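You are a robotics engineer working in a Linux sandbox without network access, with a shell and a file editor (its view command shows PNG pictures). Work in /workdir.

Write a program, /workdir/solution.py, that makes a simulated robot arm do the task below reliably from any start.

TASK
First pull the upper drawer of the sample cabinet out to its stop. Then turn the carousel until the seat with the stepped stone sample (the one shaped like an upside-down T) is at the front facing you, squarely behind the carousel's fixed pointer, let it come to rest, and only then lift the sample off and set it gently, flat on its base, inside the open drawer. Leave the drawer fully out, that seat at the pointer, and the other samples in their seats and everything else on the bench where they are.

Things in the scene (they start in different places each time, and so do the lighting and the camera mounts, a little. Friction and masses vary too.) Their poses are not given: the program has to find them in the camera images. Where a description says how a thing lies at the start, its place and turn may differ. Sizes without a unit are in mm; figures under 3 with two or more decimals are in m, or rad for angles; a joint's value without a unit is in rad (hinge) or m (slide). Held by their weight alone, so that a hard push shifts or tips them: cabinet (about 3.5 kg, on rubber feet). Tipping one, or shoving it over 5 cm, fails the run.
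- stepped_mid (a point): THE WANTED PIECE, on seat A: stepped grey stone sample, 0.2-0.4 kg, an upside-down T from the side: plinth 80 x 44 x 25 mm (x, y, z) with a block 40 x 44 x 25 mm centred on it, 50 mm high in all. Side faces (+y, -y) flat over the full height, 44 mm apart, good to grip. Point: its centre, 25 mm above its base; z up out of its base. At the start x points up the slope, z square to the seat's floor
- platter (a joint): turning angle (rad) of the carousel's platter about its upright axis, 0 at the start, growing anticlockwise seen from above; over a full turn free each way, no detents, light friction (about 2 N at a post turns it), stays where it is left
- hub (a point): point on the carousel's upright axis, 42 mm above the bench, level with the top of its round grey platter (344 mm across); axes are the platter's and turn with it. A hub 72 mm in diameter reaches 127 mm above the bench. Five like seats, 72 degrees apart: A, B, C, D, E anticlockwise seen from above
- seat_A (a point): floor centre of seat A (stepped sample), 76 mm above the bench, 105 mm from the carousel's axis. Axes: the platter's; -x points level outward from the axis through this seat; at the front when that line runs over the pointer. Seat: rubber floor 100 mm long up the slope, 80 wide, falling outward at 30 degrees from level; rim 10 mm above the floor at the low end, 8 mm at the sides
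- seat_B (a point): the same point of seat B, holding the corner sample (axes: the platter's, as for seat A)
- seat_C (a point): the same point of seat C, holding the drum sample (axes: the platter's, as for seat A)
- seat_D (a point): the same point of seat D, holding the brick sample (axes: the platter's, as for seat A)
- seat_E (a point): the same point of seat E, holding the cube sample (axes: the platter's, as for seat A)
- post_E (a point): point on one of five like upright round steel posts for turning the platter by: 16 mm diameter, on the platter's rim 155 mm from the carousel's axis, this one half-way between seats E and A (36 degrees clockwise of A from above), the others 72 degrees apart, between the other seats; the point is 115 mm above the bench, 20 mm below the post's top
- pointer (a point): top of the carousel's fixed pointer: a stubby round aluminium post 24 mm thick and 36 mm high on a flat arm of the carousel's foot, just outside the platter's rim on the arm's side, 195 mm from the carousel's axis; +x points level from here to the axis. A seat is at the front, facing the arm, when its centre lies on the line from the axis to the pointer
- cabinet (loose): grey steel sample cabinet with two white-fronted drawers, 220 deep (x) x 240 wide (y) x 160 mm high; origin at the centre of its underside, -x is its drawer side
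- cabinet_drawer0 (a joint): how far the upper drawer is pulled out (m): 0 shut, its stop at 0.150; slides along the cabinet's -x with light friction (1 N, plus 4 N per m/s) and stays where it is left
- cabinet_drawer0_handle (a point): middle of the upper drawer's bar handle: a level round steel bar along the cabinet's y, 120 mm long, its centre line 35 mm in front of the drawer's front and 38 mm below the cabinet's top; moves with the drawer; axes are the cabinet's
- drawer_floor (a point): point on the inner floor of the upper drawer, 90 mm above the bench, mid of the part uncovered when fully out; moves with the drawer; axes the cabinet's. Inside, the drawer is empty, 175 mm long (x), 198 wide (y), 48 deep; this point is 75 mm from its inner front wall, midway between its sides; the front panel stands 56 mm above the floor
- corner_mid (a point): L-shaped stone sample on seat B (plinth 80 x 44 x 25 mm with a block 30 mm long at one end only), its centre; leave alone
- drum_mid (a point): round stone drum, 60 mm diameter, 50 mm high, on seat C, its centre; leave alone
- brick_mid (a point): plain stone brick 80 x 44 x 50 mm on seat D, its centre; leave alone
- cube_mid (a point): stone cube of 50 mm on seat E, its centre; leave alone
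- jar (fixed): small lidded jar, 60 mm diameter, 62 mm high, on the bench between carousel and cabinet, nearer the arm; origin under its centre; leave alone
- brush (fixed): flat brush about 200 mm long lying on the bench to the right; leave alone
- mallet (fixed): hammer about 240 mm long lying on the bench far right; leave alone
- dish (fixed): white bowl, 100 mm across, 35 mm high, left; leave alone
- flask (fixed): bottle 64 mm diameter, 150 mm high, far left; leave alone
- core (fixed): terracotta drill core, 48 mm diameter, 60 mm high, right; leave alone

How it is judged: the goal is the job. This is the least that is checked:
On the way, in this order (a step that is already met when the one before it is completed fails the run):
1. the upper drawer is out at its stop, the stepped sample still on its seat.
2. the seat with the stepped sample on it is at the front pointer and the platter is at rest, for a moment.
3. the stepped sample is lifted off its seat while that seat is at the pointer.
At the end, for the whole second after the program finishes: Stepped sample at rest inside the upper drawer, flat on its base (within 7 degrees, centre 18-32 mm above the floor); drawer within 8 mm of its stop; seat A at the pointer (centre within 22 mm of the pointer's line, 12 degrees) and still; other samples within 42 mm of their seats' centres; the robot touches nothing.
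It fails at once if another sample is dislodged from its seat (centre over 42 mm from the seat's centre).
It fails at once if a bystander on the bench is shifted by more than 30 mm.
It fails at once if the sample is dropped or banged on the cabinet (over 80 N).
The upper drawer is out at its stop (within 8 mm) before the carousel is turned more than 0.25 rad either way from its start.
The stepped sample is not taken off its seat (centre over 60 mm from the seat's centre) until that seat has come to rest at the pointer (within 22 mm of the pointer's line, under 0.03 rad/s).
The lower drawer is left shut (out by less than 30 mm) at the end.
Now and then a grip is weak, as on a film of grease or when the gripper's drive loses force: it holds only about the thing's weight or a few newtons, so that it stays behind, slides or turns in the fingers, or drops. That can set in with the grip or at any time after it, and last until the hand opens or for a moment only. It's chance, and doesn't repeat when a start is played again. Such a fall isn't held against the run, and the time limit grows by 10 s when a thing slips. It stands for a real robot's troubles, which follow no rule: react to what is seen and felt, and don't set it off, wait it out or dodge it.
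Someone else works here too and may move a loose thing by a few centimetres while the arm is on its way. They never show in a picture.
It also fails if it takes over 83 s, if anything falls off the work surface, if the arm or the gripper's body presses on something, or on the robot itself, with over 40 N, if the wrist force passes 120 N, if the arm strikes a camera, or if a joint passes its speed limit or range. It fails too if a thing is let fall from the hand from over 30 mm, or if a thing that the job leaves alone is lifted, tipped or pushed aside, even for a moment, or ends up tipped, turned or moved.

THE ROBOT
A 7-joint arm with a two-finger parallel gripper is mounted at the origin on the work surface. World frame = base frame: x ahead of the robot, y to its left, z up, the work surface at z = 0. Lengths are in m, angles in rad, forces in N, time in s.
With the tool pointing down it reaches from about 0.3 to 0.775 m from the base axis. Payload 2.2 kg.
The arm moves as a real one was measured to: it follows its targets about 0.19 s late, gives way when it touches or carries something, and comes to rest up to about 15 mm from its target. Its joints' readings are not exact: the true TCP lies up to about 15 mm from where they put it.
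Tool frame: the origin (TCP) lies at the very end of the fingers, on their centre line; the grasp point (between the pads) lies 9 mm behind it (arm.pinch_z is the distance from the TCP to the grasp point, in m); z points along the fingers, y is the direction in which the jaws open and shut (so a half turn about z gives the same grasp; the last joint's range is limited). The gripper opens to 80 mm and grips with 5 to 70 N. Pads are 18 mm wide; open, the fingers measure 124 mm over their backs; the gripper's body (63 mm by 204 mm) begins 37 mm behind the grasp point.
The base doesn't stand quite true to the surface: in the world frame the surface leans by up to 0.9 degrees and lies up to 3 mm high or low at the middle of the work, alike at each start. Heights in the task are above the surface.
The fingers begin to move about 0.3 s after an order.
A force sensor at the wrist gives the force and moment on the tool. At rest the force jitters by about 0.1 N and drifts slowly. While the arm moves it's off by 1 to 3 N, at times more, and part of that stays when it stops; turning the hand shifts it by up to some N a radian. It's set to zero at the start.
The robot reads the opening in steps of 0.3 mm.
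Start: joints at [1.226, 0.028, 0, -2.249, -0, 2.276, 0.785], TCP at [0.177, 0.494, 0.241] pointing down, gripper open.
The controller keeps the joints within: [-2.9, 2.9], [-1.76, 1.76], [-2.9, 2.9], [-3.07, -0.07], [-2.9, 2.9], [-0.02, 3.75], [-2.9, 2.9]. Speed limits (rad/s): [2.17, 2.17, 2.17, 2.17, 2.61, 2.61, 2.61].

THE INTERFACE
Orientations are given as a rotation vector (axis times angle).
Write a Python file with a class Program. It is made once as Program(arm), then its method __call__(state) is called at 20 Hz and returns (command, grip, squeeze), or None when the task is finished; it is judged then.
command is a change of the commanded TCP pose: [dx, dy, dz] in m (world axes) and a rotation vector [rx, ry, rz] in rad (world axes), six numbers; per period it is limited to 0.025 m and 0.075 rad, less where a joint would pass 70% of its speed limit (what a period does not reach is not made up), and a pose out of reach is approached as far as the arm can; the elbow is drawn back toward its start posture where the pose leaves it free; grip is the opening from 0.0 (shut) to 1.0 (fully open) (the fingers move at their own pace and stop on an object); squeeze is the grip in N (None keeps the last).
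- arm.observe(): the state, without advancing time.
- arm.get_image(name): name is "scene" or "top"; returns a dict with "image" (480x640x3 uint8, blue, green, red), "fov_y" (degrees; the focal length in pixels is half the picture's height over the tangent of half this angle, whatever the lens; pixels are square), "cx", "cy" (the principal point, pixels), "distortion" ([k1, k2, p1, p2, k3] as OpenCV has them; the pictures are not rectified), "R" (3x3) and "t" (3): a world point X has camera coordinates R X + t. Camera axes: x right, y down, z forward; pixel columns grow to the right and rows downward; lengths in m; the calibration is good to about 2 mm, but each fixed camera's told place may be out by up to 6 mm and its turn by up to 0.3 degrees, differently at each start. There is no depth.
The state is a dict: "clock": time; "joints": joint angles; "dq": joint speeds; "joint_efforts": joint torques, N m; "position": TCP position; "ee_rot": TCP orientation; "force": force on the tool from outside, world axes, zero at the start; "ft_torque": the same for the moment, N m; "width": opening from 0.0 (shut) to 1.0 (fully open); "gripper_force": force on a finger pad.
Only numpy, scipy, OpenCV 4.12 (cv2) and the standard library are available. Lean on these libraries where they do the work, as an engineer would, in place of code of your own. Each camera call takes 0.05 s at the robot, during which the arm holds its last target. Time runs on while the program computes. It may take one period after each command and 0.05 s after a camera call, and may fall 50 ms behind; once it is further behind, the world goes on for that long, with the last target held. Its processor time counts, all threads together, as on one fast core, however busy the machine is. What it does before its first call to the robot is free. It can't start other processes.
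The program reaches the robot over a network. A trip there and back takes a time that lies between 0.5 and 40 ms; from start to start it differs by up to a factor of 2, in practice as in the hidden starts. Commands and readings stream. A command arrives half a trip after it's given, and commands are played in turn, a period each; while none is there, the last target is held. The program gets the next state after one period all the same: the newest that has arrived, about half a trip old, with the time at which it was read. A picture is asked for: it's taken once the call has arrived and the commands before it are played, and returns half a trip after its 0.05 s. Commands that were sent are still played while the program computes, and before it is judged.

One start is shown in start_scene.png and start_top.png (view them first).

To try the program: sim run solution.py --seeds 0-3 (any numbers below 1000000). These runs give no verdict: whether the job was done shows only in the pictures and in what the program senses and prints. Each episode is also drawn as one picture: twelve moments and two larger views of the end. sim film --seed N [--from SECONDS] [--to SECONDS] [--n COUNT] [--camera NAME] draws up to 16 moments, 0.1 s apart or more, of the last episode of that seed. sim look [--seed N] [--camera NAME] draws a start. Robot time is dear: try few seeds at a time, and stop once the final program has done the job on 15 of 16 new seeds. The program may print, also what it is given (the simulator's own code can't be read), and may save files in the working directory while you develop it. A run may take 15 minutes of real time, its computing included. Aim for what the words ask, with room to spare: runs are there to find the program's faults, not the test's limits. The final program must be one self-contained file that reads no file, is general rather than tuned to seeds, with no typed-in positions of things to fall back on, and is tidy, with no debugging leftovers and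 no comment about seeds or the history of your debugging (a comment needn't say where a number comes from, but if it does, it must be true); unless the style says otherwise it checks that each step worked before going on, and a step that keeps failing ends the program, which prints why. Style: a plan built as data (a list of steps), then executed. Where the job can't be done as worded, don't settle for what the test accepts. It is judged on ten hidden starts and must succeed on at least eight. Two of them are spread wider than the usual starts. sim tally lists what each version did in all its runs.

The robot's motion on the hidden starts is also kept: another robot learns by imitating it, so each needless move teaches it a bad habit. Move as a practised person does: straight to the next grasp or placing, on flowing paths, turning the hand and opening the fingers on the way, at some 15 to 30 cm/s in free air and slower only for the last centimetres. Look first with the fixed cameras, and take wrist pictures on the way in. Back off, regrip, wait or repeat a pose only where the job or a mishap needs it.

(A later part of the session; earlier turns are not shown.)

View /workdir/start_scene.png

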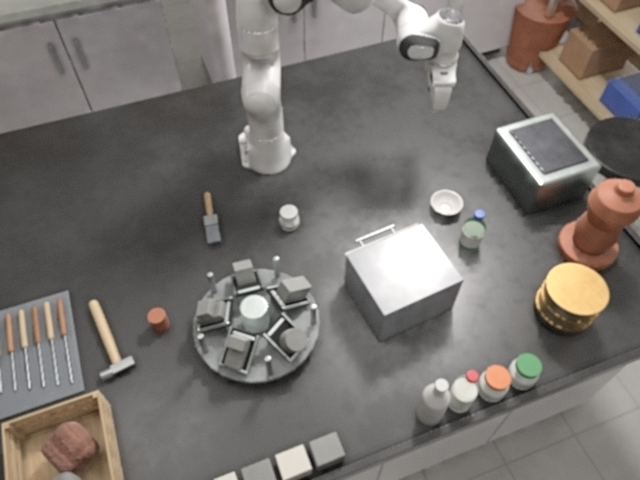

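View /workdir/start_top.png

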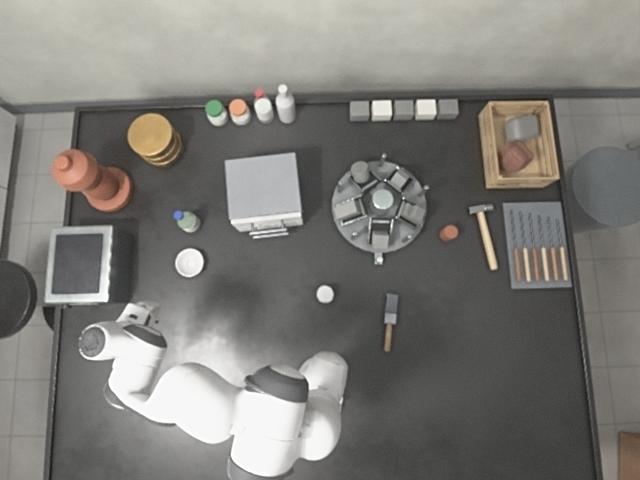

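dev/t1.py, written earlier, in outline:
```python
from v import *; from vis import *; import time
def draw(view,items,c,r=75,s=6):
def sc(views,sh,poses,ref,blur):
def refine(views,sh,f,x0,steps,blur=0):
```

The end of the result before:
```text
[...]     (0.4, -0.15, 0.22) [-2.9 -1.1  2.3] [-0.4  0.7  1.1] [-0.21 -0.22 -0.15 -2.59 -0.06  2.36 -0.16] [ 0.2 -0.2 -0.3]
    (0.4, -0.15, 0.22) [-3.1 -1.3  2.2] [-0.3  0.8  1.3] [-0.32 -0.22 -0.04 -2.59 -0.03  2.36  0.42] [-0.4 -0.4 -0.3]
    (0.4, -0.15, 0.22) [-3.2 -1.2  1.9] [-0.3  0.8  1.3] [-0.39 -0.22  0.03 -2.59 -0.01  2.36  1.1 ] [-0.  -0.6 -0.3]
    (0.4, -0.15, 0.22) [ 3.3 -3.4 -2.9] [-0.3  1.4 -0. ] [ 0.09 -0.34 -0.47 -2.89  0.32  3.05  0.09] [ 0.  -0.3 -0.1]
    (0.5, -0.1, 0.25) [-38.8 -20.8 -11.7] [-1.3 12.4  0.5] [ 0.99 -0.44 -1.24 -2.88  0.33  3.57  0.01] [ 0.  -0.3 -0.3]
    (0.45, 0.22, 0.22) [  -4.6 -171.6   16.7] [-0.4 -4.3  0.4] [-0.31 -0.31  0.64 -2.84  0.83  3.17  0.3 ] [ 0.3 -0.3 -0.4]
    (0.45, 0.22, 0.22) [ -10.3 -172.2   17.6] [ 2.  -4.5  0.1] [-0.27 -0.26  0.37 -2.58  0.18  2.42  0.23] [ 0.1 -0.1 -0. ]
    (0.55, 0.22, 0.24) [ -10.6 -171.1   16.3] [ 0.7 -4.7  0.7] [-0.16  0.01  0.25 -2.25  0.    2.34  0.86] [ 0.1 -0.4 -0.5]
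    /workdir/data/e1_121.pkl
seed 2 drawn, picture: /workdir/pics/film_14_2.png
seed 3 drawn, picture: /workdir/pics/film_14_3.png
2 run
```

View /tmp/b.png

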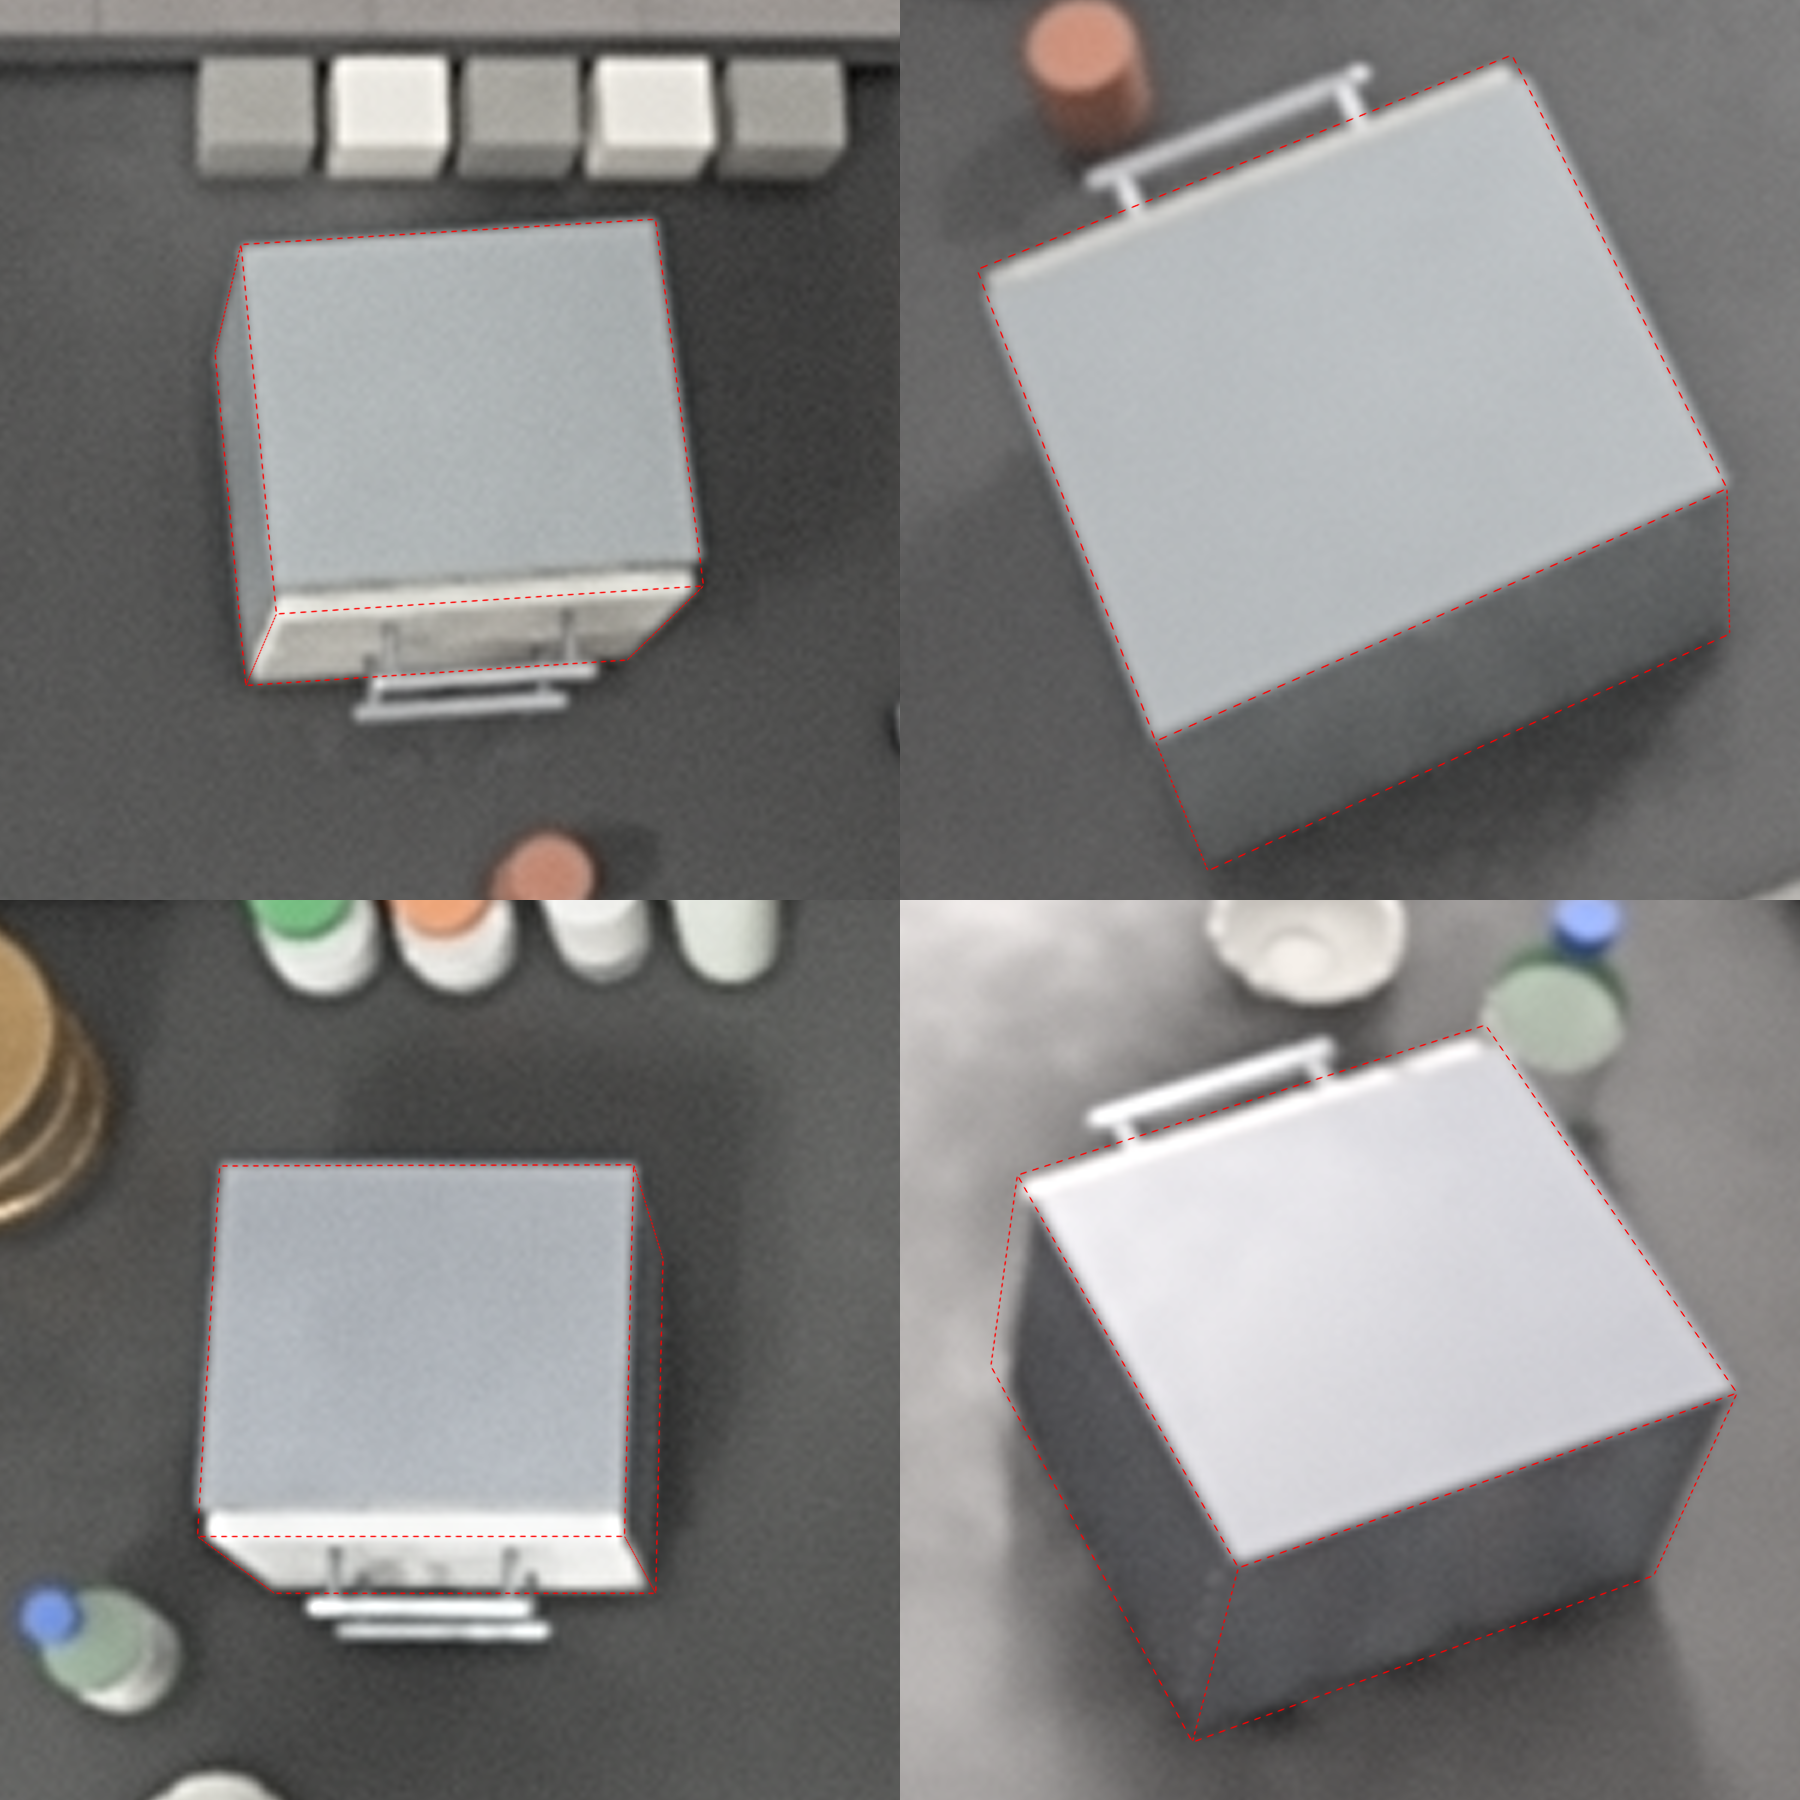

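```bash
cd /workdir; mv data/e1_2119.pkl data/e2.pkl; mv data/e1_121.pkl data/e3.pkl; cat > dev/t2.py <<'E'
from t1 import *
def tcp(st):
    T=np.eye(4);T[:3,:3]=Rotation.from_rotvec(st['ee_rot']).as_matrix();T[:3,3]=st['position'];return T
def hand(w):
    s=[np.vstack([box(pm(.02),pm(.102),(-.046,-.047)),box(pm(.028),pm(.1),(-.11,-.111))])]
    for k in(-1,1): s.append(np.vstack([box(pm(.009),(k*w/2,k*(w/2+.007)),(0,)),box(pm(.0105),(k*w/2,k*(w/2+.024)),(-.046,))]))
    s.append(cylinder(.044,(-.13,-.3),24))
    return Shape(s)
if __name__=='__main__':
  log,sh=pickle.load(open('data/e2.pkl','rb'))
  for n,f in(('top','a'),('scene','b')):
    ims=[]
    for s in sh[1:]:
        T=tcp(s['state']);ims.append(draw(View(s[n]),[(hand(s['state']['width']*.08),T)],apply(T,[0,0,-.09]),60,4))
    cv2.imwrite(f'/tmp/{f}.png',grid(ims,4))
E
python3 dev/t2.py
```

View /tmp/a.png

View /tmp/b.png

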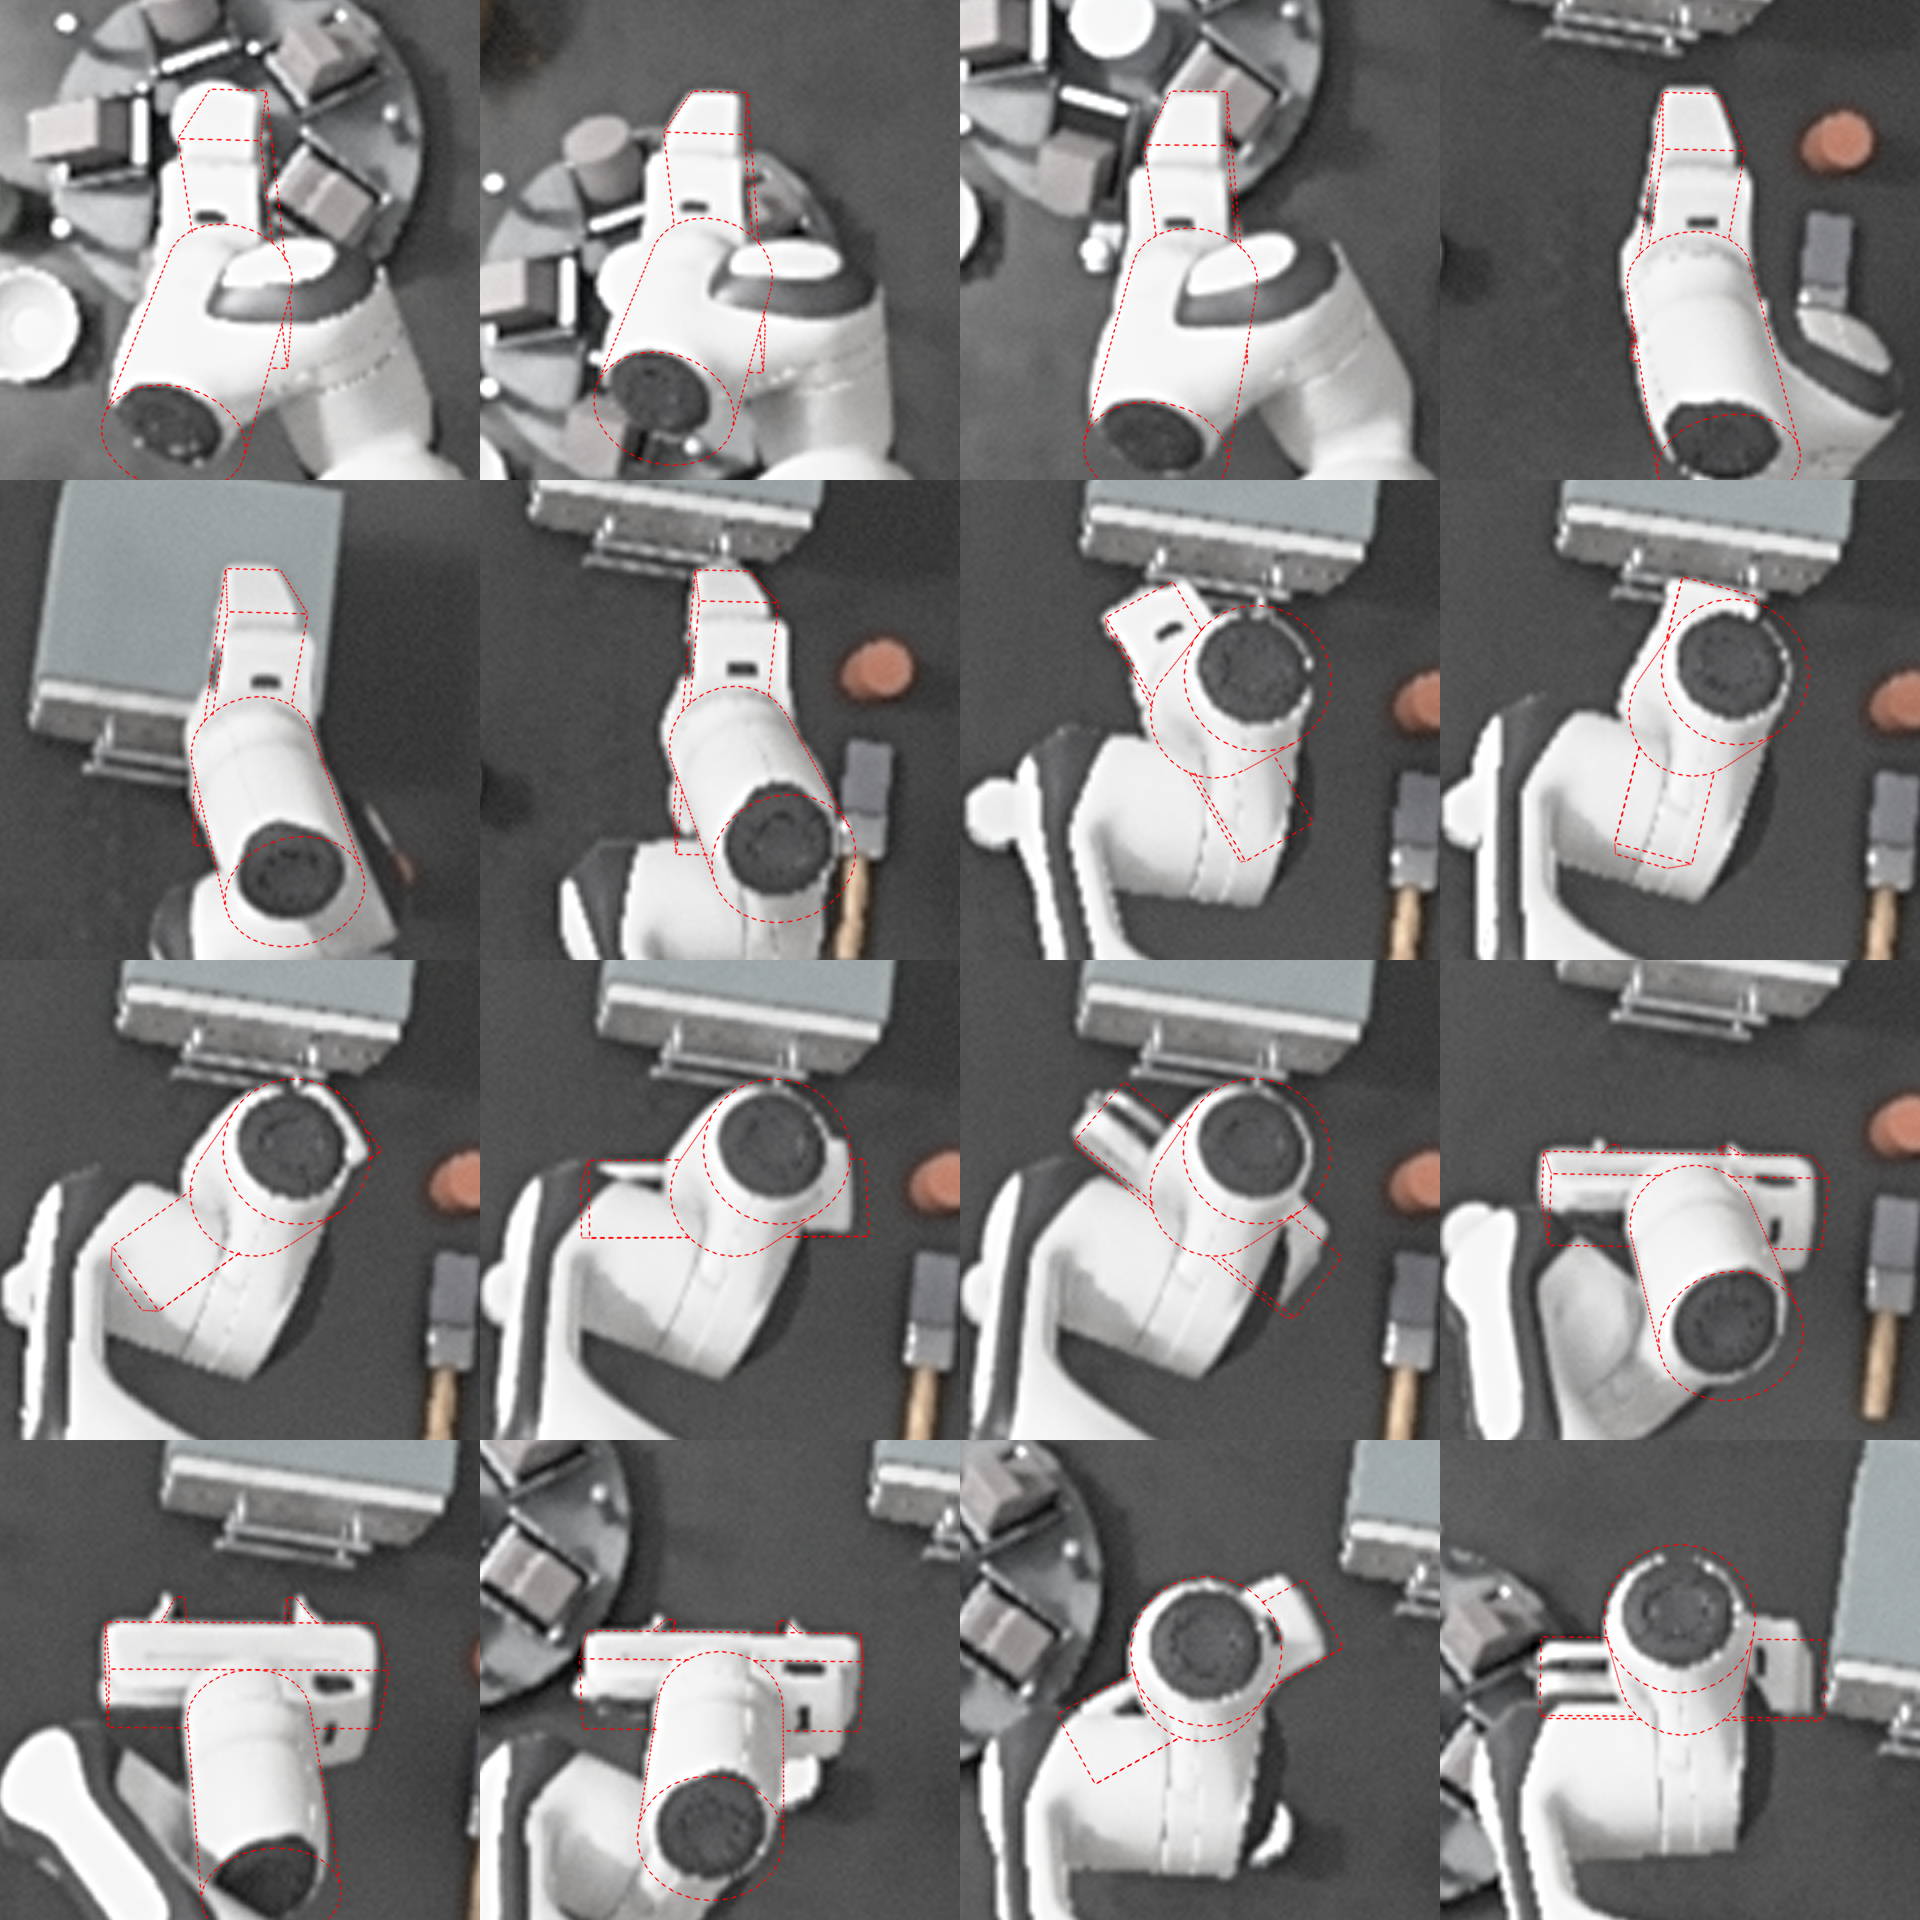

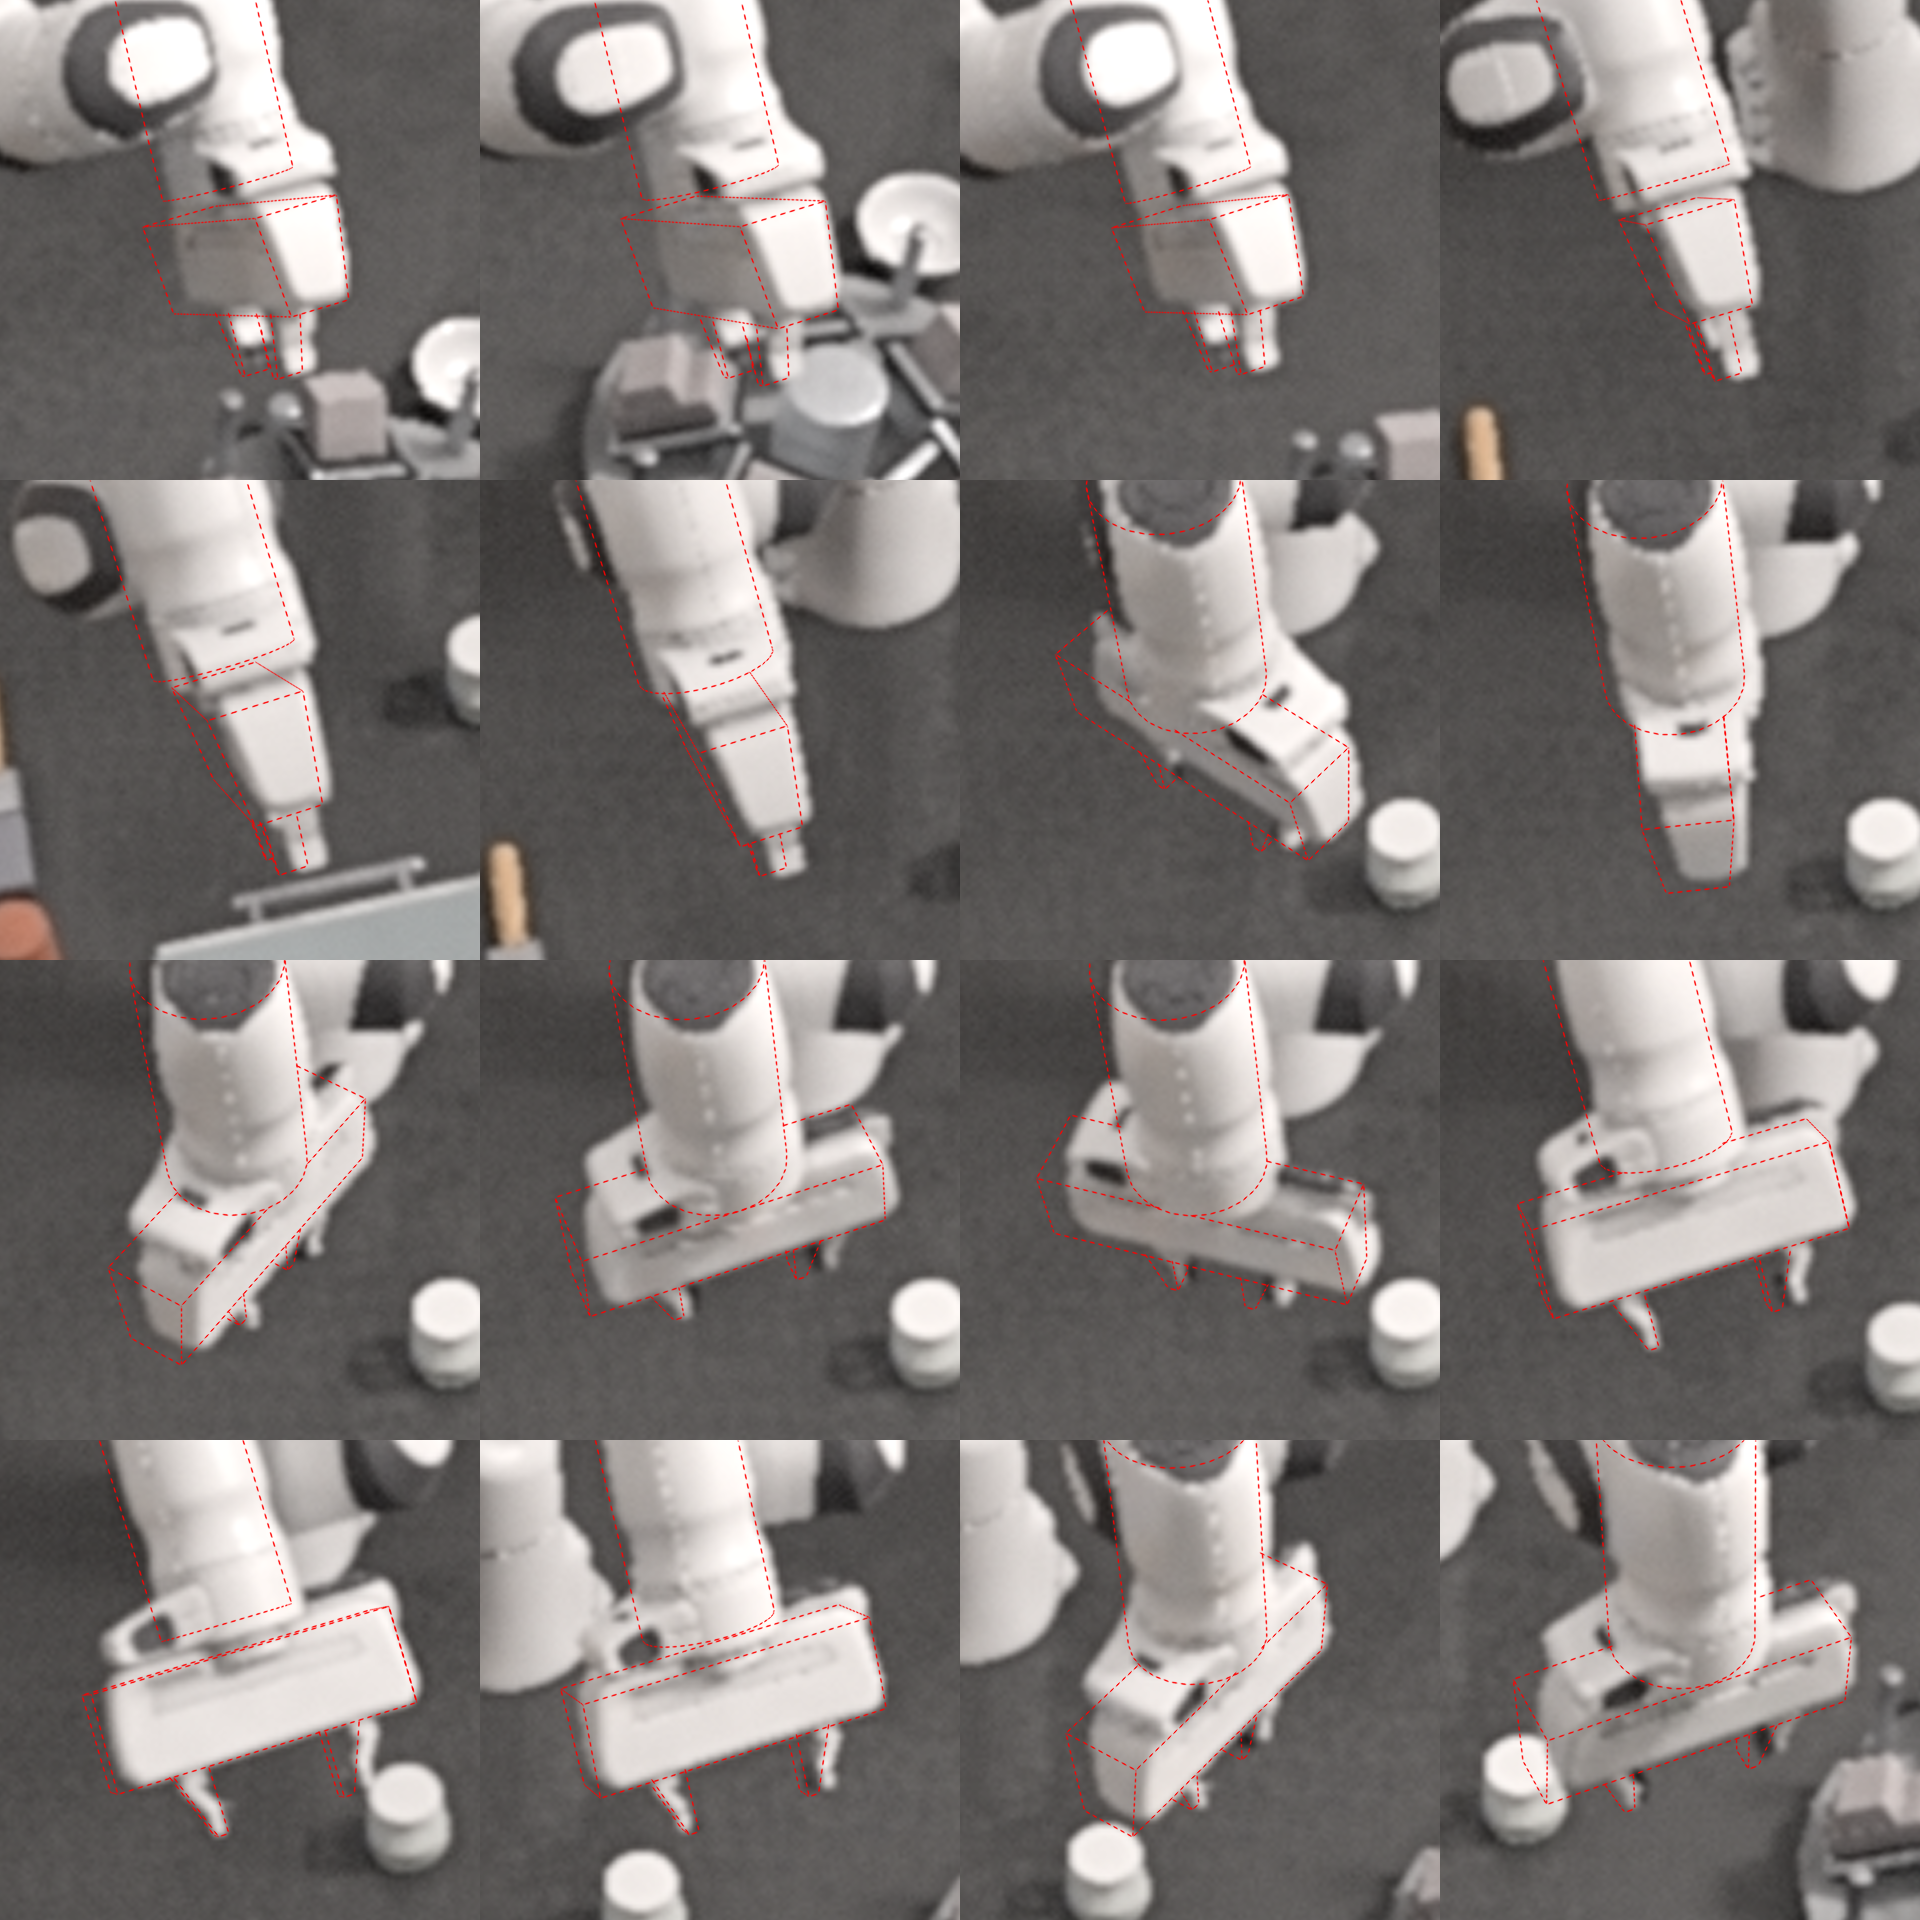

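```bash
cd /workdir; cat >> dev/vis.py <<'E'
DH=[(0,.333,0),(0,0,-1),(0,.316,1),(.0825,0,1),(-.0825,.384,-1),(0,0,1),(.088,0,1)]
def links(q):
    T=np.eye(4);out=[]
    for (a,d,tw),th in zip(DH,q):
        ca,sa,c,s=np.cos(tw*np.pi/2),np.sin(tw*np.pi/2),np.cos(th),np.sin(th)
        T=T@np.array([[c,-s,0,a],[s*ca,c*ca,-sa,-d*sa],[s*sa,c*sa,ca,d*ca],[0,0,0,1]]);out.append(T)
    return out
TOOL=frame(z=.107+.1122,yaw=-np.pi/4)
def outline(view,parts,occ=()):
    P=[];S=[]
    for i,(sh,T) in enumerate(parts):
        p,s=sh.outline(T,view.eye,[*parts[:i],*parts[i+1:],*occ]);P.append(apply(T,p));S.append(s@T[:3,:3].T)
    return np.vstack(P),np.vstack(S)
def shifts(d):
    T=np.tile(np.eye(4),(len(d),1,1));T[:,:3,3]=d;return T
E
cat > dev/t3.py <<'E'
from t2 import *
import sys
def ring(x,ya,yb,z,c): return np.vstack([box(pm(x),(ya+c,yb-c),(z,)),box(pm(x-c),(ya,yb),(z,))])
P=dict(x0=15,ya0=-97,yb0=97,z0=-46,x1=20,ya1=-102,yb1=100,z1=-54,x2=28,ya2=-102,yb2=98,z2=-105,x3=24,ya3=-98,yb3=94,z3=-116,c=6,
 fx0=9,fx1=10.5,fa0=4,fb0=12,fa1=12,fb1=24,fz=0,bx=33,bx2=33,by=86,bz0=-122,bz1=-143,bz2=-146,r0=43,r1=42,wz=-285,cr=30,cz=-293,cx=0,cy=0,ct=0)
FORE=Shape([cylinder(.06,(-.26,.06),8),box(pm(.055),(0,.13),(-.2,.055))],1); L6=Shape([cylinder(.052,(-.05,.06),8)],1); UP=Shape([cylinder(.1,(-.5,-.26),8)],1)
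def shapes(P):
    g=lambda *k:[P[x]/1e3 for x in k]; p={k:v/1e3 for k,v in P.items()}
    body=Shape([np.vstack([ring(*g(f'x{i}',f'ya{i}',f'yb{i}',f'z{i}','c')) for i in range(4)]),
      np.vstack([box((-p['bx2'],p['bx']),(p['by'],),g('bz0','bz1')),box((-p['bx2'],p['bx']),(.02,),g('bz0','bz2'))]),
      np.vstack([cylinder(p['r0'],(-.115,),20),cylinder(p['r1'],(p['wz'],),20)])]); body.sharp[:]=False
    fin=Shape([np.vstack([box(pm(p['fx0']),g('fa0','fb0'),(p['fz'],)),box(pm(p['fx1']),g('fa1','fb1'),(-.047,))])],.004);fin.sharp[:]=False
    cap=Shape([apply(frame(p['cx'],p['cy'],p['cz'],pitch=p['ct']*30),cylinder(p['cr'],(0,.0005),24))]);cap.sharp[:]=False
    return body,fin,cap
def parts(S,st):
    T=tcp(st);w=st['width']*.04;L=links(st['joints'])
    return [(S[0],T),(S[1],T@frame(y=w)),(S[1],T@frame(y=-w,yaw=np.pi)),(S[2],T@frame(yaw=np.pi/4-st['joints'][6]))],[(FORE,L[4]),(L6,L[5]),(UP,L[4])]
def align(v,o,d,r,n):
    g=np.linspace(-r,r,n);D=d+np.array([a*v.R[0]+b*v.R[1] for a in g for b in g])
    s,l=v.match(o,shifts(D));return D[(s/l).argmax()],(s/l).max()
if __name__=='__main__':
  from multiprocessing import Pool
  cv2.setNumThreads(0)
  I=[[View(s[n]),s['state'],np.zeros(3)] for e in (2,3) for s in pickle.load(open(f'data/e{e}.pkl','rb'))[1] for n in('top','scene')]
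  st=I[4][1];print(np.abs(links(st['joints'])[6]@TOOL-tcp(st)).max())
  def total(P):
    S=shapes(P);t=0
    for v,st,d in I:
        s,l=v.match(outline(v,*parts(S,st)),shifts([d]));t+=s[0]-.15*l[0]
    return t
  for it in range(7):
    S=shapes(P);sc_=[]
    for e in I:
        o=outline(e[0],*parts(S,e[1]));d,_=align(e[0],o,np.zeros(3),.022,23);e[2],s=align(e[0],o,d,.002,11);sc_.append(s)
    print(it,np.mean(sc_),flush=True)
    if it==6:break
    with Pool(4) as pool:
      for k in P:
        if k in('z0',):continue
        c=[P[k]+d for d in ((-5,-3,-1.5,0,1.5,3,5,.7) if it<3 else (-1,-.5,0,.5,1))];P[k]=round(c[int(np.argmax(pool.map(total,[{**P,k:x} for x in c])))],2)
  print(P);pickle.dump(P,open('data/hand.pkl','wb'))
  for i in range(0,len(I),2): print(I[i][1]['position'].round(2),*[((e[0].R@e[2])[:2]*1e3).round(1) for e in I[i:i+2]],np.round(sc_[i:i+2],2))
  ims=[]
  for v,st,d in I[36:68:1][::1]:
    ims.append(draw(v,[(s,frame(*d)@T) for s,T in parts(S,st)[0]],apply(tcp(st),[0,0,-.12]),55,3))
  cv2.imwrite('/tmp/a.png',grid(ims,6))
E
export OMP_NUM_THREADS=1 OPENBLAS_NUM_THREADS=1; time python3 dev/t3.py
```

View /tmp/a.png

```text
1.1565038492379262e-06
0 0.7198717941073022
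1 0.8405140565609021
2 0.8725614449398569
3 0.8918975190400769
4 0.9006737107645114
5 0.9030992519222785
6 0.9065098818091911
{'x0': 16.5, 'ya0': -97.5, 'yb0': 96.5, 'z0': -46, 'x1': 19.7, 'ya1': -103.3, 'yb1': 101.2, 'z1': -57.5, 'x2': 26.0, 'ya2': -86, 'yb2': 93.5, 'z2': -110.5, 'x3': 11.5, 'ya3': -104.5, 'yb3': 91.5, 'z3': -123.5, 'c': 5.5, 'fx0': 8.4, 'fx1': 16.7, 'fa0': 6.9, 'fb0': 13.0, 'fa1': 9.0, 'fb1': 26.2, 'fz': 2.5, 'bx': 31.5, 'bx2': 31.5, 'by': 84.5, 'bz0': -124, 'bz1': -144.0, 'bz2': -164, 'r0': 46.5, 'r1': 42, 'wz': -283.8, 'cr': 32.9, 'cz': -291.6, 'cx': 1.2, 'cy': 1.5, 'ct': -7.0}
[0.18 0.49 0.24] [ 2. -4.] [ 3.6 -1.2] [0.85 0.77]
[0.5  0.25 0.25] [-3.2 -4. ] [ 7.2 -4.4] [0.62 0.79]
[0.62 0.21 0.25] [-4.8 -5.2] [ 8.  -5.6] [0.76 0.7 ]
[0.42 0.2  0.24] [-4.  -4.4] [ 8.  -4.8] [1.02 0.88]
[ 0.4  -0.2   0.24] [-2.4 -8. ] [ 9.2 -5.2] [1.01 0.85]
[ 0.6  -0.22  0.25] [-2.4 -7.2] [ 9.6 -3.6] [1.03 0.81]
[ 0.42 -0.2   0.22] [-2.  -5.6] [ 8.4 -4. ] [0.95 0.82]
[ 0.4  -0.15  0.22] [-3.6 -4.8] [ 9.6 -2. ] [0.86 0.61]
[ 0.4  -0.15  0.22] [-4.  -5.2] [ 8.4 -1.2] [1.03 0.93]
[ 0.4  -0.15  0.22] [-3.2 -4.8] [8.4 0.4] [1.15 0.77]
[ 0.4  -0.15  0.22] [-4.4 -4. ] [ 8.  -0.4] [1.18 0.86]
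[ 0.4  -0.15  0.22] [-4.  -3.6] [ 8.4 -1.6] [1.16 0.78]
[ 0.4  -0.15  0.22] [-3.2 -4.8] [ 7.2 -2. ] [1.08 0.92]
[ 0.46 -0.12  0.24] [-2.  -3.6] [ 6.4 -2. ] [0.99 0.9 ]
[0.45 0.05 0.24] [-1.2 -3.2] [ 3.2 -2. ] [0.95 0.89]
[0.44 0.05 0.24] [-2.4 -3.2] [ 6.  -0.8] [1.2  0.76]
[0.54 0.05 0.26] [-2.8 -2.8] [ 7.2 -2. ] [0.95 0.73]
[0.18 0.49 0.24] [6.  0.8] [-4.8  6.8] [0.96 0.83]
[0.5  0.25 0.25] [-0.   0.4] [0.8 0.8] [0.84 0.83]
[0.62 0.21 0.25] [ 0.8 -0. ] [ 2. -0.] [0.76 0.71]
[0.42 0.2  0.24] [0. 0.] [1.2 1.2] [1.12 0.9 ]
[ 0.4  -0.2   0.24] [ 1.6 -2.8] [ 2.4 -0.8] [1.05 0.83]
[ 0.6  -0.22  0.25] [ 1.6 -2.4] [3.6 0.4] [1.02 0.73]
[ 0.42 -0.2   0.22] [ 2.  -1.6] [2.  0.4] [0.97 0.8 ]
[ 0.4  -0.15  0.22] [0. 0.] [3.6 1.6] [0.98 0.73]
[ 0.4  -0.15  0.22] [ 0.  -0.4] [2.4 3.2] [1.07 0.98]
[ 0.4  -0.15  0.22] [-0.   0.8] [2.4 4.4] [0.95 0.83]
[ 0.4  -0.15  0.22] [0.4 0.4] [2.4 3.2] [1.02 0.9 ]
[ 0.4  -0.15  0.22] [-0.   0.8] [2.  2.8] [0.95 0.84]
[ 0.4  -0.15  0.22] [-0.   0.4] [-0.   2.8] [0.94 0.93]
[ 0.46 -0.12  0.24] [2.4 1.6] [-0.8  2. ] [0.8  0.88]
[0.45 0.05 0.24] [2.8 1.2] [-3.6  2.8] [0.92 0.89]
[0.44 0.05 0.24] [1.6 1.6] [-0.   3.2] [1.31 0.84]
[0.54 0.05 0.26] [0.4 2. ] [1.6 2. ] [1.08 0.88]

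real	1m10.013s
user	3m16.612s
sys	0m2.632s
```

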